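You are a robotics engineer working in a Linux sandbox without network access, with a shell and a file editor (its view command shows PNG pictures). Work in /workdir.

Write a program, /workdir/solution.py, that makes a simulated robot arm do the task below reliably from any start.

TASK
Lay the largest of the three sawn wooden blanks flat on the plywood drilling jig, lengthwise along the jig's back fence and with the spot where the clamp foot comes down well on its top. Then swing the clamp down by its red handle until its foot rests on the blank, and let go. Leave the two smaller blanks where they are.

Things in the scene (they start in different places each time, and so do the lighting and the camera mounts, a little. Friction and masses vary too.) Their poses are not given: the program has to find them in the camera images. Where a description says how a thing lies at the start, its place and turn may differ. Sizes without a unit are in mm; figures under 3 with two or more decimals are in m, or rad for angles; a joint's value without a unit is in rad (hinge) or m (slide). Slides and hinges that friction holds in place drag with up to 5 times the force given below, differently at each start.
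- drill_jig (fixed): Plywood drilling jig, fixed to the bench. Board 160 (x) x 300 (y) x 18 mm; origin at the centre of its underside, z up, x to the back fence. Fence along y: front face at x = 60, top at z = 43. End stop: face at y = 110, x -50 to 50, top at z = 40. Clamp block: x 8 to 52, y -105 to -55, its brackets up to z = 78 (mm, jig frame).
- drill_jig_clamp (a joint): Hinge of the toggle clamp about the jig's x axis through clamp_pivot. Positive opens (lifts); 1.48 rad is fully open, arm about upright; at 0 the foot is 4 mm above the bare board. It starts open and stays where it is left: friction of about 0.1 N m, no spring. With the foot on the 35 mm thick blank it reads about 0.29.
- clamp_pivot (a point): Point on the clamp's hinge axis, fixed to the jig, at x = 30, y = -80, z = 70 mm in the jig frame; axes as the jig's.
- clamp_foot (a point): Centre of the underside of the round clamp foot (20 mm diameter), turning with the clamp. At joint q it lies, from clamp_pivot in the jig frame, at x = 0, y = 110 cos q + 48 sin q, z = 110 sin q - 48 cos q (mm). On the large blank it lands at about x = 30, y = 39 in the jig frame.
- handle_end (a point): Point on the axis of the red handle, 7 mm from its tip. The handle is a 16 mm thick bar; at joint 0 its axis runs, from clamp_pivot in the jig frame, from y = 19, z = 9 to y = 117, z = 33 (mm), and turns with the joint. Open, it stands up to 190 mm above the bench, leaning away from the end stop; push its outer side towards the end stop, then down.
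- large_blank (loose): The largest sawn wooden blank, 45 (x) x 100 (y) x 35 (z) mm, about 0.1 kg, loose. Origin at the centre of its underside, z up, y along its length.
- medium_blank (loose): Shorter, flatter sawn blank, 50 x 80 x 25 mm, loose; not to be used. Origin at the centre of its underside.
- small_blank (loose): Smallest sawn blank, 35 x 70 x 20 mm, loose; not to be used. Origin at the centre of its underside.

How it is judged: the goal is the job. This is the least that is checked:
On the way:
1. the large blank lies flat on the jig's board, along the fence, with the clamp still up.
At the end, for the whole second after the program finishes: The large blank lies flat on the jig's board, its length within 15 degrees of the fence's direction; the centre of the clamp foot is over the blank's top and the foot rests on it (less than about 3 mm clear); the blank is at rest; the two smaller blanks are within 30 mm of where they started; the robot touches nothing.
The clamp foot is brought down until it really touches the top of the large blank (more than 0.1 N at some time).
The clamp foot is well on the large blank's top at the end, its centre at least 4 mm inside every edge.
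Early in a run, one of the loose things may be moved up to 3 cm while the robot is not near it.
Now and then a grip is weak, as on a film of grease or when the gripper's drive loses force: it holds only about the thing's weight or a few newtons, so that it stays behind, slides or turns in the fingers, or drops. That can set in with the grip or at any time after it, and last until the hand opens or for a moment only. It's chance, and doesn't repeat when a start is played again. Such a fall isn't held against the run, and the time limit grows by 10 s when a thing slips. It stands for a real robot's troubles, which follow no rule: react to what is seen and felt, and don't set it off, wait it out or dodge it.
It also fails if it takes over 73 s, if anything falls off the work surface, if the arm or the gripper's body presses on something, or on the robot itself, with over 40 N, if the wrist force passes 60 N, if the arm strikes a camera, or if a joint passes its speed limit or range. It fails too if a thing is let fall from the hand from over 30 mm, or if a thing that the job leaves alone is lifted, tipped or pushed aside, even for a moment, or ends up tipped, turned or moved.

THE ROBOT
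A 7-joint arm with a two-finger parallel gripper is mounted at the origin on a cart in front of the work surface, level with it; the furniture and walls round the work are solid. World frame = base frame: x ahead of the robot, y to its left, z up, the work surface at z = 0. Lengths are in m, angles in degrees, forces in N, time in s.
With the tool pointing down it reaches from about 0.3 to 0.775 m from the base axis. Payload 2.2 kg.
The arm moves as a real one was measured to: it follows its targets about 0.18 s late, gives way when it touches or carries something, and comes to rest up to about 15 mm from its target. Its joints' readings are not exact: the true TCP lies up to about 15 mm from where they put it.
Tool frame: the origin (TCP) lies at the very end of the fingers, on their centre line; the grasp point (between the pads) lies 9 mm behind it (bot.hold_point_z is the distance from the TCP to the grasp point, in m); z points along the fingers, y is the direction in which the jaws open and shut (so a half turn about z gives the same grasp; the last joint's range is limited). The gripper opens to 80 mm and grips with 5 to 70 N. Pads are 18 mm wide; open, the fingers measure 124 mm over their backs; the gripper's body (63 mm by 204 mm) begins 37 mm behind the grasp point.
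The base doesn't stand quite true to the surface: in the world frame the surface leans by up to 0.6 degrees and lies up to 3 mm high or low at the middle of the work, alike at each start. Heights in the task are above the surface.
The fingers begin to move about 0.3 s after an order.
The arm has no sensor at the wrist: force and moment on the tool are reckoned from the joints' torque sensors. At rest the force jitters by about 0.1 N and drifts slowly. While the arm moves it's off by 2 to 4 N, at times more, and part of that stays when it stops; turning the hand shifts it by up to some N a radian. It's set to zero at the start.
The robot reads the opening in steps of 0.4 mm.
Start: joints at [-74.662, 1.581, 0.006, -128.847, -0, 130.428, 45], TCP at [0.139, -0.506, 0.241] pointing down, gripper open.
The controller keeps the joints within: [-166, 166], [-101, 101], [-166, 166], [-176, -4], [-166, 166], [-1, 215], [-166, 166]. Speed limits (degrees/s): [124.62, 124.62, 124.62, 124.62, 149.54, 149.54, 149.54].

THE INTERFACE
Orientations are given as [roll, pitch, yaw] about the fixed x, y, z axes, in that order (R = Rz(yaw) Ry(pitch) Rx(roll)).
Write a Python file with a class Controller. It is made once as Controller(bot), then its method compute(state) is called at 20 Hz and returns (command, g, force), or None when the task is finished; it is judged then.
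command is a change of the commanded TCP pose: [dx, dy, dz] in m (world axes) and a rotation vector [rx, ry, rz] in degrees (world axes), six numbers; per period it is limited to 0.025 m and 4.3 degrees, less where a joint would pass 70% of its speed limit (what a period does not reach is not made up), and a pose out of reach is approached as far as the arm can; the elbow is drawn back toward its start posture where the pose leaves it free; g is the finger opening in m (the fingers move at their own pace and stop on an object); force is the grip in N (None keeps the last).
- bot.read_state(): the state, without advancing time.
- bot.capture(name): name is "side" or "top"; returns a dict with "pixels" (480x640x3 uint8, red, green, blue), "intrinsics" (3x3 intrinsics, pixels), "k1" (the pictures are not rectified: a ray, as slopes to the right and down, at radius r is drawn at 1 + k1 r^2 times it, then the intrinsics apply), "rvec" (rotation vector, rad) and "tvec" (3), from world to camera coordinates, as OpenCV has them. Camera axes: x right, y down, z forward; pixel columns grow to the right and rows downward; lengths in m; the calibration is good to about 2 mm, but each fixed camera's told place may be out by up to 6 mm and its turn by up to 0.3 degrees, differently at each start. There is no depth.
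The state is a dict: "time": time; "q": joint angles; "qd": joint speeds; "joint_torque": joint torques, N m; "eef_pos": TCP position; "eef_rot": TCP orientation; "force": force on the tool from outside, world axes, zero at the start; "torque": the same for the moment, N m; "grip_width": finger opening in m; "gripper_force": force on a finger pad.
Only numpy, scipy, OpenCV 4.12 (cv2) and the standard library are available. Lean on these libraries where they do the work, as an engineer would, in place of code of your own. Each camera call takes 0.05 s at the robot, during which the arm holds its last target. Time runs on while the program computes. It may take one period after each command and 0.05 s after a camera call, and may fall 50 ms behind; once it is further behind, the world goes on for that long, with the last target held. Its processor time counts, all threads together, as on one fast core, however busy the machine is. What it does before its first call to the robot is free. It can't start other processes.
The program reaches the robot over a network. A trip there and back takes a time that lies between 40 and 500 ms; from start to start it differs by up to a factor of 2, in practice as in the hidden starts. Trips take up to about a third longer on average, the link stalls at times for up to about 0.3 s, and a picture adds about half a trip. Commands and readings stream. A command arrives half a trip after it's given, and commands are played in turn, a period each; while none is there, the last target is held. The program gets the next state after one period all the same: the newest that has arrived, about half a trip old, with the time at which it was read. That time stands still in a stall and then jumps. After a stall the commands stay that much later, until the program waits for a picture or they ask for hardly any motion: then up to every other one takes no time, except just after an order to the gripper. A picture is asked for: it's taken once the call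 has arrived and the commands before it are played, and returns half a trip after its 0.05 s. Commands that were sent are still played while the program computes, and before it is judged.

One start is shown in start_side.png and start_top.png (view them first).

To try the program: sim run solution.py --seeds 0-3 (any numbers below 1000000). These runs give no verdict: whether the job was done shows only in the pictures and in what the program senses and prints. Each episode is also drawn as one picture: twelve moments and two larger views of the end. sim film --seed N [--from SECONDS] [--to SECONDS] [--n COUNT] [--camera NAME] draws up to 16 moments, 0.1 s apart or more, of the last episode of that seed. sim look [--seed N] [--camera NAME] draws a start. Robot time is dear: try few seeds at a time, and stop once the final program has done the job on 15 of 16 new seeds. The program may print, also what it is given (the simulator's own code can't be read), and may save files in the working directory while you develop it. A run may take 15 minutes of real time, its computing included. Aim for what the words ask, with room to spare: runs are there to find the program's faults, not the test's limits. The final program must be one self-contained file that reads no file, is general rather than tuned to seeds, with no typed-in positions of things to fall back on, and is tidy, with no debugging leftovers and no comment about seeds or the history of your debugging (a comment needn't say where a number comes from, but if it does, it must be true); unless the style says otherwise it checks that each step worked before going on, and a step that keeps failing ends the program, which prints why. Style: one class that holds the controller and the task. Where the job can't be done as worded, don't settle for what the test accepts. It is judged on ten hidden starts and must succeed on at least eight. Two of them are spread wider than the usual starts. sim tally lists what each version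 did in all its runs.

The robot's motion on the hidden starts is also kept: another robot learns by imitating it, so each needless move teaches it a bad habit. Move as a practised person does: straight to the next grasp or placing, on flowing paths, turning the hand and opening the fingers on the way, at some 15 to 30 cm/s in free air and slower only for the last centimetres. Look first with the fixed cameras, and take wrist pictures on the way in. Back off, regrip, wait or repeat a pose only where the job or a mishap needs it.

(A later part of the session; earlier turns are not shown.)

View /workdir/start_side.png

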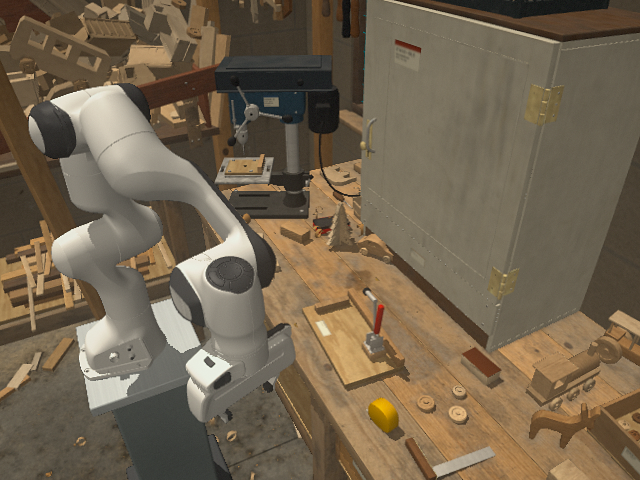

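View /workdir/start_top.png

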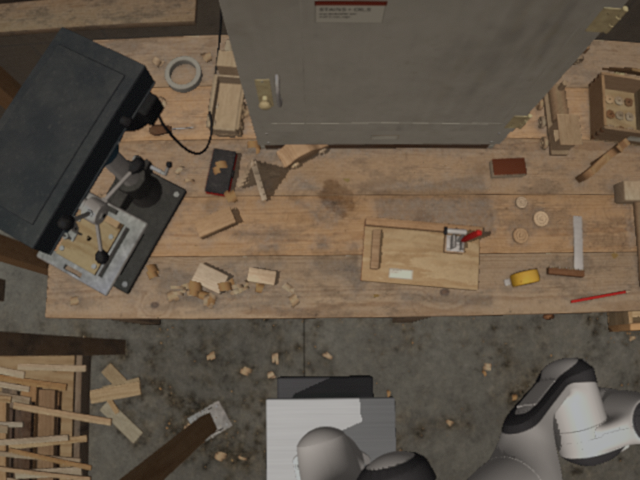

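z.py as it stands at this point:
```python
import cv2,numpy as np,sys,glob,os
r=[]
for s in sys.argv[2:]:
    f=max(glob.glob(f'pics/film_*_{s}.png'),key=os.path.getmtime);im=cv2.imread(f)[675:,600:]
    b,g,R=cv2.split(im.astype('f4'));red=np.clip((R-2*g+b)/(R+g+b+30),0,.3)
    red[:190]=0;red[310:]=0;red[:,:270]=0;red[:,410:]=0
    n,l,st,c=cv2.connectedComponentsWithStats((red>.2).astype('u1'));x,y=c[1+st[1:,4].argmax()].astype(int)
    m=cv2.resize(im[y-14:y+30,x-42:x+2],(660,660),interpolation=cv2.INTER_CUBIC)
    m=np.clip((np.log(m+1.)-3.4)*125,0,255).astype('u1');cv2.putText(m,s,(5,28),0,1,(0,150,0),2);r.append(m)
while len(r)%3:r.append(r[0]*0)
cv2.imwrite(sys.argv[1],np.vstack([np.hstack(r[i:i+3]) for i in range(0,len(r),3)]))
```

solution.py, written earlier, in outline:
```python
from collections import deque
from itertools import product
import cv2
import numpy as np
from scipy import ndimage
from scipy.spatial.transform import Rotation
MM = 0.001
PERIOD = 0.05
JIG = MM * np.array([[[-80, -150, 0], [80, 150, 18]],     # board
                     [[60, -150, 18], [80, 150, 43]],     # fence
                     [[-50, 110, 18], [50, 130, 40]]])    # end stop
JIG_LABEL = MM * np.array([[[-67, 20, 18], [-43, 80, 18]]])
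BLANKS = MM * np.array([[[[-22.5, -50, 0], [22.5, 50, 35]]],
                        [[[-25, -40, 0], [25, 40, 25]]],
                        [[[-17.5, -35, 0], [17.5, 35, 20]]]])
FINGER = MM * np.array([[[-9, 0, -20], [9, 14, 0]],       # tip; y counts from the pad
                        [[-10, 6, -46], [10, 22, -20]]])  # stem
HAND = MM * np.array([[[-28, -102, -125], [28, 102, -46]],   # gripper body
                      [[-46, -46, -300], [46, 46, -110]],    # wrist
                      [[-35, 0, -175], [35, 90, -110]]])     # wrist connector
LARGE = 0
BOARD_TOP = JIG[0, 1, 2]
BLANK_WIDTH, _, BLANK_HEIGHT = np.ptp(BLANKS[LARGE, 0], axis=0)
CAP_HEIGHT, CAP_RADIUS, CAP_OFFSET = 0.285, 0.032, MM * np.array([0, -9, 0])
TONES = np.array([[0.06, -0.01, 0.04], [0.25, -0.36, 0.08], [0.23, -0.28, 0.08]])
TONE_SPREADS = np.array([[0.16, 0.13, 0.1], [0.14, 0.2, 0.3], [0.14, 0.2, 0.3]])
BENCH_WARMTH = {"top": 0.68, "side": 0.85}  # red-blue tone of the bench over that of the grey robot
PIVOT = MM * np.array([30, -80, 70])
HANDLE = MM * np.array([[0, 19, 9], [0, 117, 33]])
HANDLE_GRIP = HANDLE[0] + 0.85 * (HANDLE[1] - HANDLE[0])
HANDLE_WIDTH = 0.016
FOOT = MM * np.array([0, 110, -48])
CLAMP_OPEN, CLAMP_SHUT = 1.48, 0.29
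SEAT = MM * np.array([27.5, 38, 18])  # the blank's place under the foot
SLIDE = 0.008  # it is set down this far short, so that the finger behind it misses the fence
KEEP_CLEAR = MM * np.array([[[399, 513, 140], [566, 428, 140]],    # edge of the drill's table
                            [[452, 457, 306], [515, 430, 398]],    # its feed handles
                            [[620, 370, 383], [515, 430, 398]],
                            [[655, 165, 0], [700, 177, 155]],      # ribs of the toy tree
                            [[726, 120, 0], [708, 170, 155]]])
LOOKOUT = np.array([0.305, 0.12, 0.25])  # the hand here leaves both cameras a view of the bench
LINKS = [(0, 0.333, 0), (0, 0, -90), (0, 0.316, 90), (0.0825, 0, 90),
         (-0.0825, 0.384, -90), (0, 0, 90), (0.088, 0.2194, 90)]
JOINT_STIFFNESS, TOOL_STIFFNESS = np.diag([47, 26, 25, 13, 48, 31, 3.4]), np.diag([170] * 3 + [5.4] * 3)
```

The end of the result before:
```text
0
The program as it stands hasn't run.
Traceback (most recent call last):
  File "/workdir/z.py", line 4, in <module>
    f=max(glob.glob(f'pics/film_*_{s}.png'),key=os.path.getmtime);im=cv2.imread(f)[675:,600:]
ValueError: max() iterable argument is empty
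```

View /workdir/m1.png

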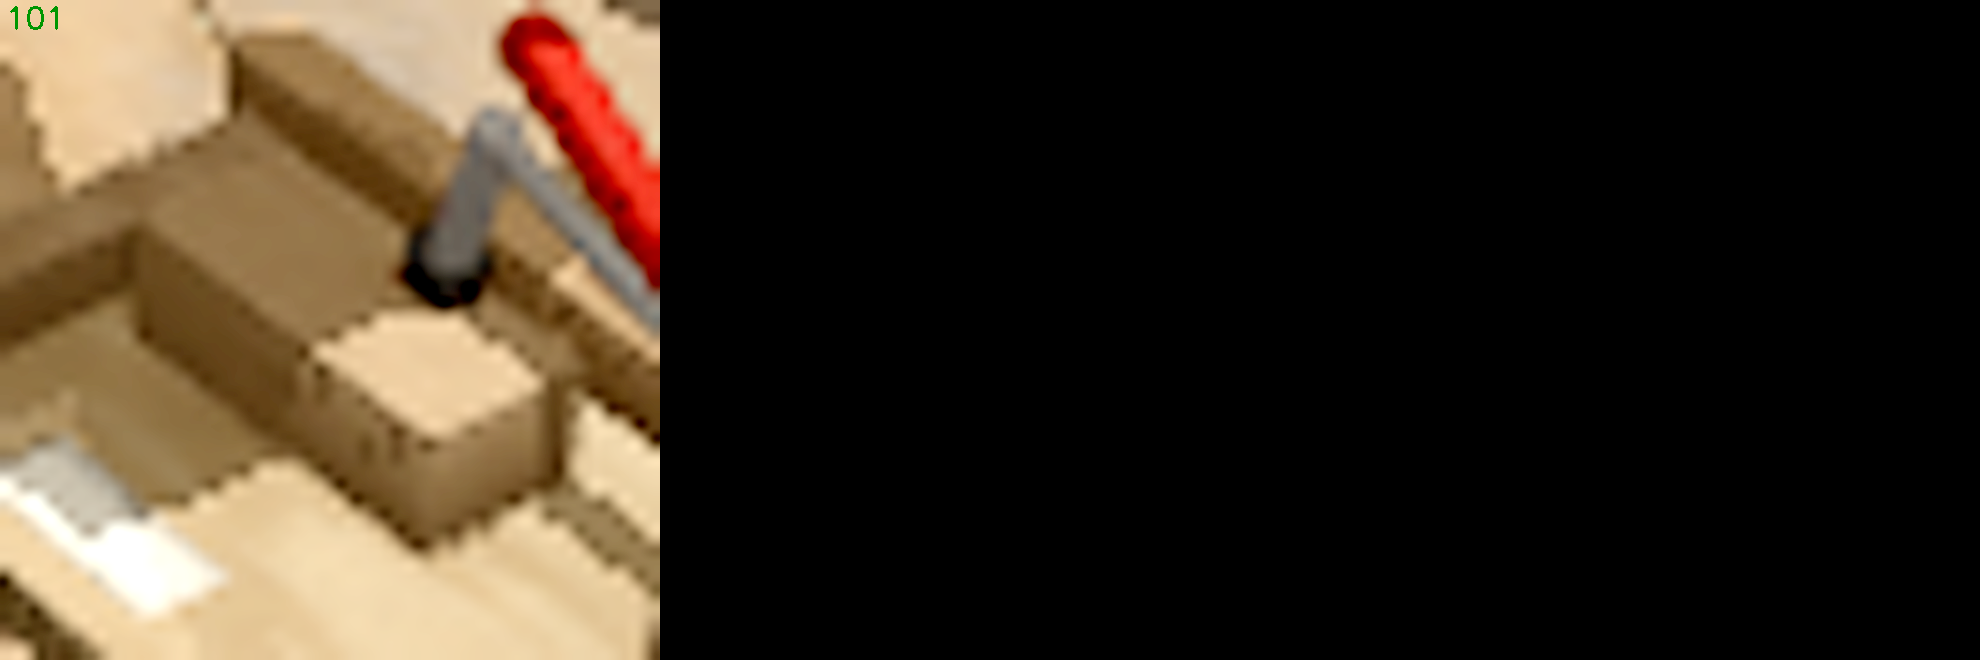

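```bash
cd /workdir && OMP_NUM_THREADS=1 python3 dry.py 2>&1 | head -20; cat dry.py; grep -n -A12 'def _let_go' solution.py
```

```text
10.0 s: the blank is not seen in its place on the jig
19.8 s: the blank is not seen in its place on the jig
29.6 s: the blank is not seen in its place on the jig
39.4 s: the blank is not seen in its place on the jig
Stopped: the blank is not seen in its place on the jig, after 4 attempts.
  ^ ('none', 0) 39.3
5.4 s: the blank slipped out of the fingers
13.9 s: the blank is not seen in its place on the jig
23.7 s: the blank is not seen in its place on the jig
33.4 s: the blank is not seen in its place on the jig
Stopped: the blank is not seen in its place on the jig, after 4 attempts.
  ^ ('slip', 5.3) 33.4
6.4 s: the blank slipped out of the fingers
15.4 s: the blank is not seen in its place on the jig
25.2 s: the blank is not seen in its place on the jig
34.9 s: the blank is not seen in its place on the jig
Stopped: the blank is not seen in its place on the jig, after 4 attempts.
  ^ ('slip', 6.3) 34.9
2.1 s: the hand met something on its way to the blank
10.5 s: the blank is not seen in its place on the jig
from off import *; from arm import *
sh=pickle.load(open('data/r3001.pkl','rb'))[1]
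def run(fault):
    class B:
        hold_point_z=.009
        def read_state(s): return s.st
        def capture(s,n): t=s.st['time'];return [c for m,c,_ in sh if m==n][0 if t<1 else -1 if 'shut' in names else 1]
    b=B();b.st=dict(st0);c=S.Controller(b);q=Q0;_,P,R=fk(q);w=.08;names=''
    for i in range(2500):
        g=c.steps;names=''
        while g is not None: names+=g.gi_code.co_name;g=g.gi_yieldfrom
        r=c.compute(b.st)
        if r is None: break
        P=P+r[0][:3];R=Ro.from_rotvec(r[0][3:],degrees=True).as_matrix()@R;q=ik(q,P,R,1.);t=i*.05
        w=max(w+np.clip(r[1]-w,-.005,.005),0 if fault[0]=='slip' and fault[1]<t<fault[1]+.5 else .015 if 'shut' in names else .045)
        floor=.124 if 'swing' in names else .043 if 'place_press' in names else -1;p=np.maximum(P,[-9,-9,floor]);F=(p-P)*700+[0,0,30*(fault[0]=='bump' and fault[1]<t<fault[1]+.2)]
        b.st=dict(st0,time=t+.05,q=np.degrees(q),eef_pos=p,force=F,grip_width=w,eef_rot=Ro.from_matrix(R).as_euler('xyz',degrees=True))
    print('  ^',fault,round(t,1))
for f in[('none',0),('slip',5.3),('slip',6.3),('bump',2),('bump',4.3),('bump',6),('slip',11.5)]: run(f)
544:    def _let_go(self, shift=0):
545-        """Open the fingers, shifting the hand just as they part to make room for them."""
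546-        self.opening = min(max(LET_GO_WIDTH, self.state["grip_width"] + 0.008), 0.08)
547-        free = min(self.state["grip_width"] + 0.012, self.opening - 0.005)
548-        yield from self._wait(0.2)
549-        self.target[:3] += shift
550-        opened = yield from self._wait(self.trip + 1.3, lambda: self.state["grip_width"] > free)
551-        self.in_contact = False
552-        return None if opened else "the fingers did not open"
553-
554-    def _holds(self, width):
555-        return -0.005 < self.state["grip_width"] - width < 0.009
556-
```

```bash
cd /workdir && cat off.py | head -20; cat > cs.py <<'E'
from off import *
from solution import *
for sd in (108,109,101,10,11,12,13,20,22,39,49,28,7,3001):
    log,sh,jig=pickle.load(open(f'data/r{sd}.pkl','rb'))
    class B:
        hold_point_z=.009;i=0
        def read_state(s): return sh[0][2]
        def capture(s,n): s.i+=1;return sh[s.i-1][1]
    b=B();c=S.Controller(b);c._survey()
    t=[l[0]['time'] for l in log if 'swing' in l[5]]
    ks=[1]+([max(i for i,x in enumerate(sh) if x[2]['time']<=t[0])] if t else [])
    for k in ks:
        b.i=k;side=c._look('side');c.felt_seated=True
        seat=np.append(c._to_world(c.jig,SEAT+[-.003,.007,0]),c.jig[3:]);v=[c._wood_only(side)]
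        near,p0=c._search(v,BLANKS[0],seat+c._offsets(.008,.002));far,p=c._search(v,BLANKS[0],c._resting(seat+c._offsets(.032,.004,.15,.15)))
        print(sd,'empty ' if k==1 else 'seated','near %.2f far %.2f'%(near,far),(c._to_local(c.jig,p[:3])*1e3).round(),round(np.degrees(p[3]-c.jig[3])),c._check_seat(side))
E
OMP_NUM_THREADS=1 python3 cs.py | sort -k2,2 -s
```

```text
from u import *; import solution as S, time
st0=load(0)['st']
class Bot:
    hold_point_z=.009
    def __init__(s,d): s.d=d
    def read_state(s): return s.d.get('st',st0)
    def capture(s,n): return s.d[n]
if __name__=='__main__':
    F=pickle.load(open('F.pkl','rb'))
    for s in range(60):
        c=S.Controller(Bot(load(s)));t=time.process_time();r=c._survey();t1=time.process_time();g,o=c._plan_grasp();t2=time.process_time()
        b=[x.copy() for x in c.blanks];side=c._wood_only(c._look('side'));f=[c._search(side,S.BLANKS[k],b[k]+c._offsets(.003,.003)) for k in range(3)]
        h=c._backed_off(g,S.HOVER);T=c._trajectory([*c._way_over_clamp(h),h],.3,False)
        print(s,r,((b[0][:2]-F[s,0][0,2:4])*1e3).round(0),'g',(c._to_local(b[0],g[:3])*1e3).round(),np.degrees(g[3:]).round(),o,'t %.2f %.2f'%(t1-t,t2-t1),len(T)/20,[((p-q)[:2]*1e3).round().tolist() for (e,p),q in zip(f,b) if e>.2],c._clamp_angle(side).__round__(2),bool(c._check_seat(side)))
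    import glob
    for f in sorted(glob.glob('data/probe*')):
        log,sh=pickle.load(open(f,'rb'));B=Bot(sh[0]);c=S.Controller(B);c._survey()
        for d in sh[1:]:
            B.d=d;top,side=c._look('top'),c._look('side');t=time.process_time();r=c._recheck_blanks(side);c._measure_hand(top,side);print(r,c.hand_error,c._sight_fingers(side) is None,time.process_time()-t)
108 empty  near 0.13 far 0.26 [56. 29. 43.] 8 the blank is not seen in its place on the jig
109 empty  near 0.14 far 0.32 [62. 41. 43.] 2 the blank is not seen in its place on the jig
101 empty  near 0.16 far 0.18 [26. 32. 18.] 8 None
10 empty  near 0.08 far 0.20 [58. 22. 43.] -7 None
11 empty  near 0.06 far 0.24 [60. 31. 43.] -5 the blank is not seen in its place on the jig
12 empty  near 0.14 far 0.33 [61. 54. 43.] 2 the blank is not seen in its place on the jig
13 empty  near 0.13 far 0.25 [57. 19. 43.] -4 the blank is not seen in its place on the jig
20 empty  near -0.02 far 0.13 [60. 55. 43.] 2 None
22 empty  near 0.11 far 0.15 [55. 66. 42.] 2 None
39 empty  near 0.08 far 0.22 [62. 29. 43.] -2 the blank is not seen in its place on the jig
49 empty  near 0.09 far 0.14 [59. 70. 43.] 3 None
28 empty  near 0.14 far 0.30 [63. 25. 43.] 3 the blank is not seen in its place on the jig
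7 empty  near 0.16 far 0.28 [58. 38. 43.] 8 the blank is not seen in its place on the jig
3001 empty  near 0.13 far 0.24 [47.  4. 18.] 2 None
108 seated near 0.30 far 0.30 [22. 46. 18.] -4 None
109 seated near 0.32 far 0.32 [22. 34. 18.] -1 None
101 seated near 0.24 far 0.26 [ 6. 51. 29.] 10 None
10 seated near -0.03 far 0.13 [58. 25. 43.] 17 None
11 seated near 0.20 far 0.20 [21. 53. 18.] 1 None
12 seated near 0.33 far 0.33 [19. 41. 18.] -2 None
13 seated near 0.24 far 0.24 [16. 37. 18.] -4 None
20 seated near 0.16 far 0.16 [14. 50. 18.] 0 None
22 seated near 0.20 far 0.25 [20. 67. 18.] 3 None
39 seated near 0.27 far 0.27 [16. 45. 18.] -4 None
49 seated near 0.14 far 0.16 [24. 12. 18.] 1 None
28 seated near 0.29 far 0.29 [16. 51. 18.] 1 None
7 seated near 0.15 far 0.15 [21. 13. 18.] 0 None
3001 seated near 0.04 far 0.09 [52. 51. 42.] -1 None
```

```bash
cd /workdir && sed -i 's/^def run(fault):/_cs=S.Controller._check_seat;S.Controller._check_seat=lambda s,v:_cs(s,v) and None\ndef run(fault):/' dry.py; OMP_NUM_THREADS=1 python3 dry.py | grep -c Done && sim run solution.py --seeds 200-205 | grep -v drawn; sim tally | tail -1; sed -i 's/x-42:x+2/x-39:x+5/' z.py; python3 z.py m1.png 200 201 202 203 204 205
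```

View /workdir/m1.png

```text
7
seed 200: ran (17.65 s, 0.61 s of it while the program computed)
  peaks (forces smoothed over 0.04 s; joint_speed as a share of its limit): {'wrist_N': 14.89, 'joint_speed': 0.49}
  printed:
    Done: the large blank is clamped.
seed 201: ran (19.36 s, 0.62 s of it while the program computed)
  peaks (forces smoothed over 0.04 s; joint_speed as a share of its limit): {'wrist_N': 13.52, 'joint_speed': 0.54}
  printed:
    Done: the large blank is clamped.
seed 202: ran (17.73 s, 0.65 s of it while the program computed)
  peaks (forces smoothed over 0.04 s; joint_speed as a share of its limit): {'wrist_N': 19.45, 'joint_speed': 0.51}
  printed:
    Done: the large blank is clamped.
seed 203: ran (37.46 s, 1.94 s of it while the program computed)
  peaks (forces smoothed over 0.04 s; joint_speed as a share of its limit): {'wrist_N': 16.3, 'joint_speed': 0.53}
  printed:
    9.2 s: the blank slipped out of the fingers
    14.3 s: the fingers did not come down beside the blank
    19.7 s: the fingers did not come down beside the blank
    Done: the large blank is clamped.
seed 204: ran (16.4 s, 0.53 s of it while the program computed)
  peaks (forces smoothed over 0.04 s; joint_speed as a share of its limit): {'wrist_N': 13.7, 'joint_speed': 0.49}
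  printed:
    Done: the large blank is clamped.
seed 205: ran (17.28 s, 0.54 s of it while the program computed)
  peaks (forces smoothed over 0.04 s; joint_speed as a share of its limit): {'wrist_N': 16.56, 'joint_speed': 0.4}
  printed:
    Done: the large blank is clamped.
6 run
version 16, solution.py as it stands: 6 runs, on seeds 200-205; peak wrist force 19 N, highest fall 23 mm, largest shift of a thing to be left alone 0 mm
```

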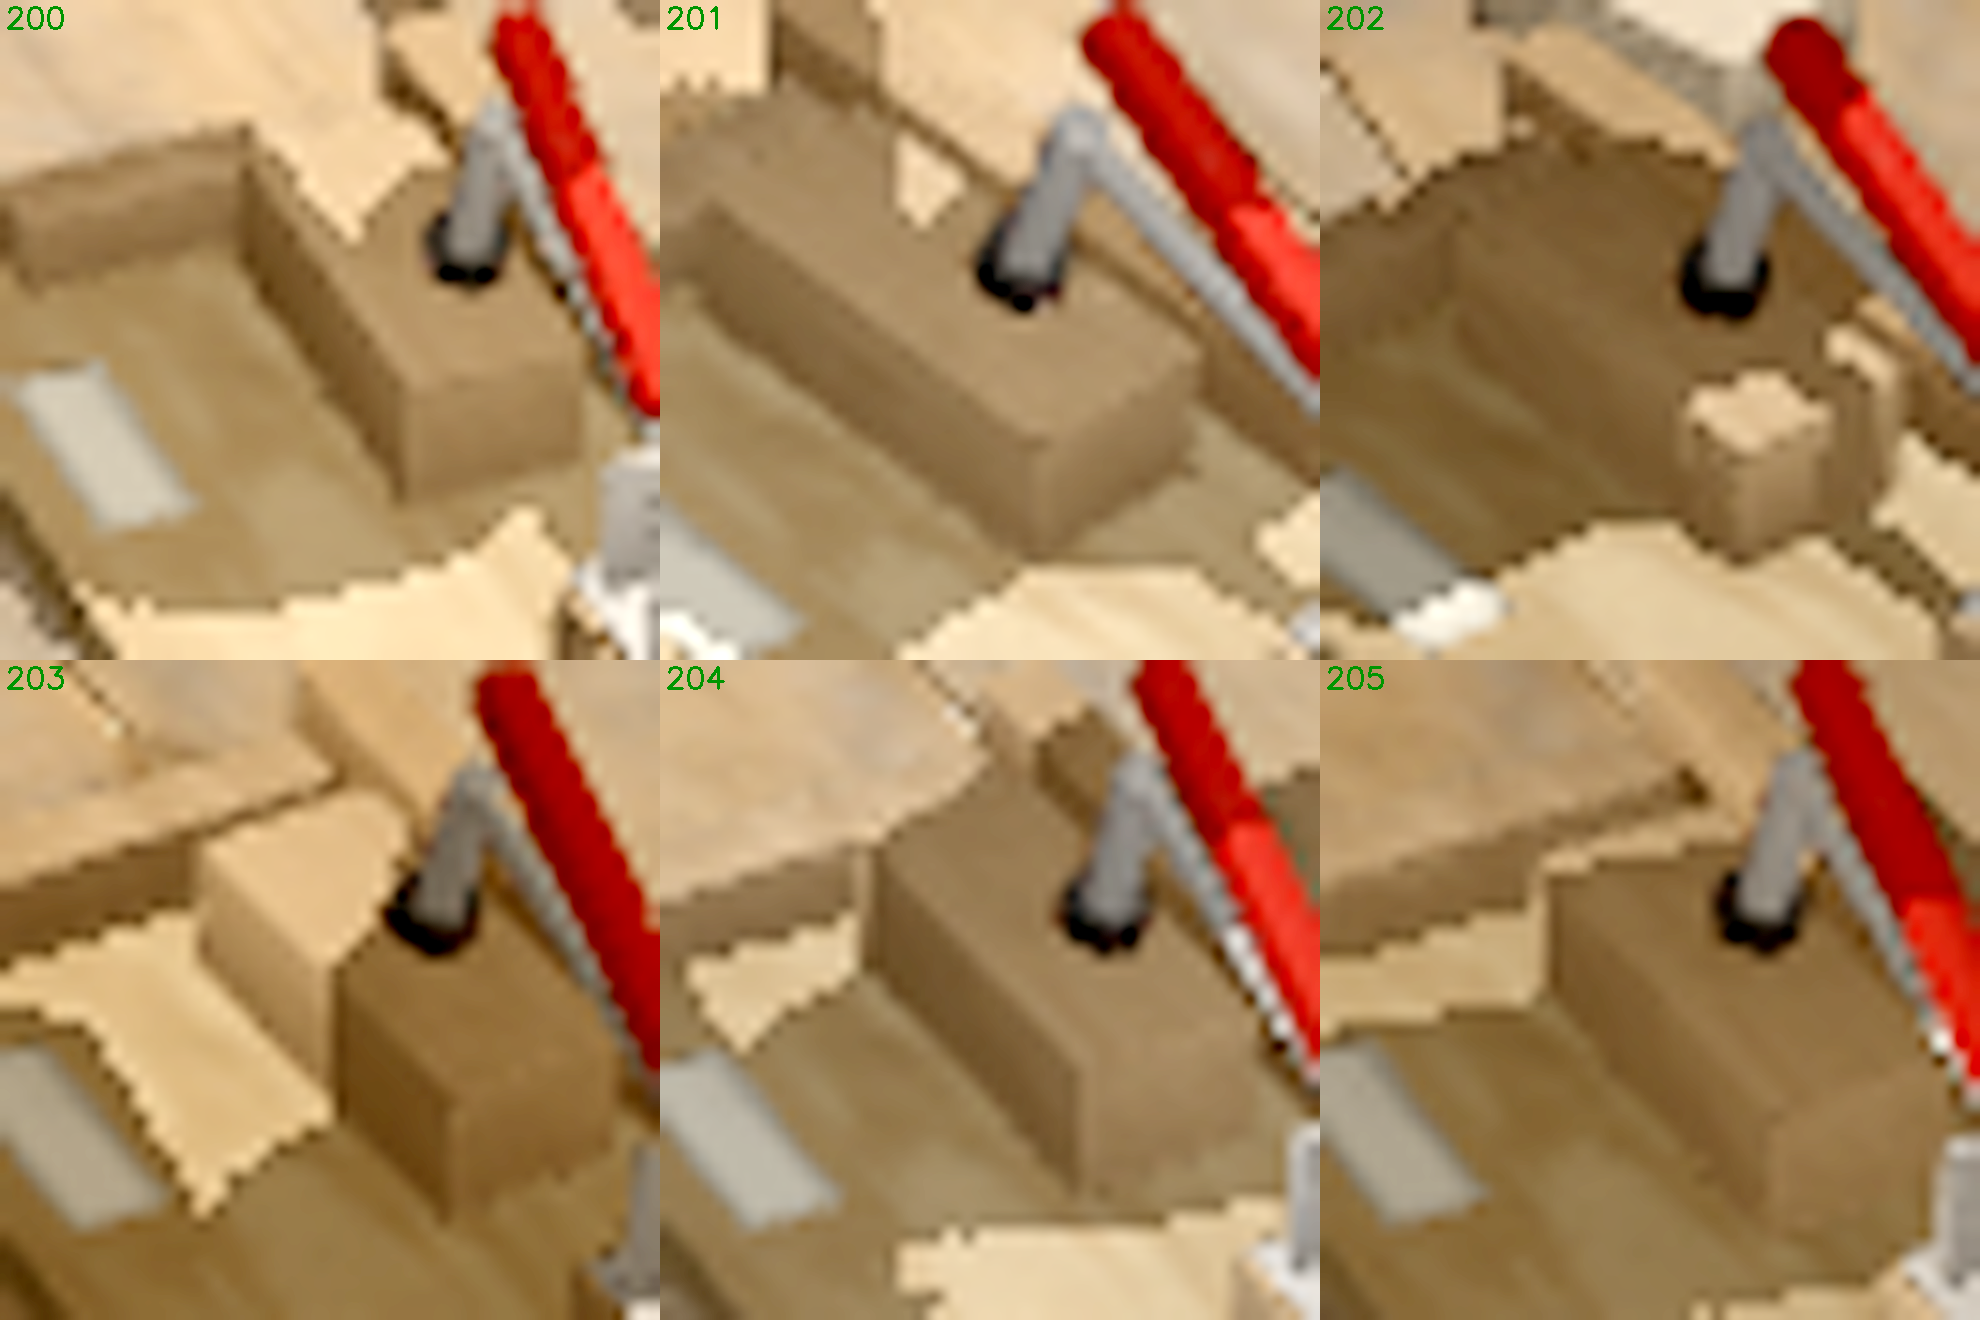

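```bash
cd /workdir && cat > seq.py <<'E'
import subprocess,sys,cv2,numpy as np
seed,cam,x,y=sys.argv[1],sys.argv[2],int(sys.argv[3]),int(sys.argv[4]);r=[]
for t in map(float,sys.argv[6:]):
    f=subprocess.run(f'sim film --seed {seed} --from {t} --to {t+.01} --n 1 --camera {cam}',shell=True,capture_output=True,text=True).stdout.split()[-1]
    m=cv2.resize(cv2.imread(f)[y-65:y+65,x-65:x+65],(480,480),interpolation=cv2.INTER_CUBIC);cv2.putText(m,str(t),(5,28),0,1,(0,255,0),2);r.append(m)
while len(r)%4:r.append(r[0]*0)
cv2.imwrite(sys.argv[5],np.vstack([np.hstack(r[i:i+4]) for i in range(0,len(r),4)]))
E
python3 seq.py 203 side 310 235 m1.png 8.4 8.9 9.4 11 14.3 16.5 19.7 22 25.5 27 28.5 29.5; python3 seq.py 203 top 300 220 m2.png 0.1 11 16.5 22
```

View /workdir/m1.png

View /workdir/m2.png

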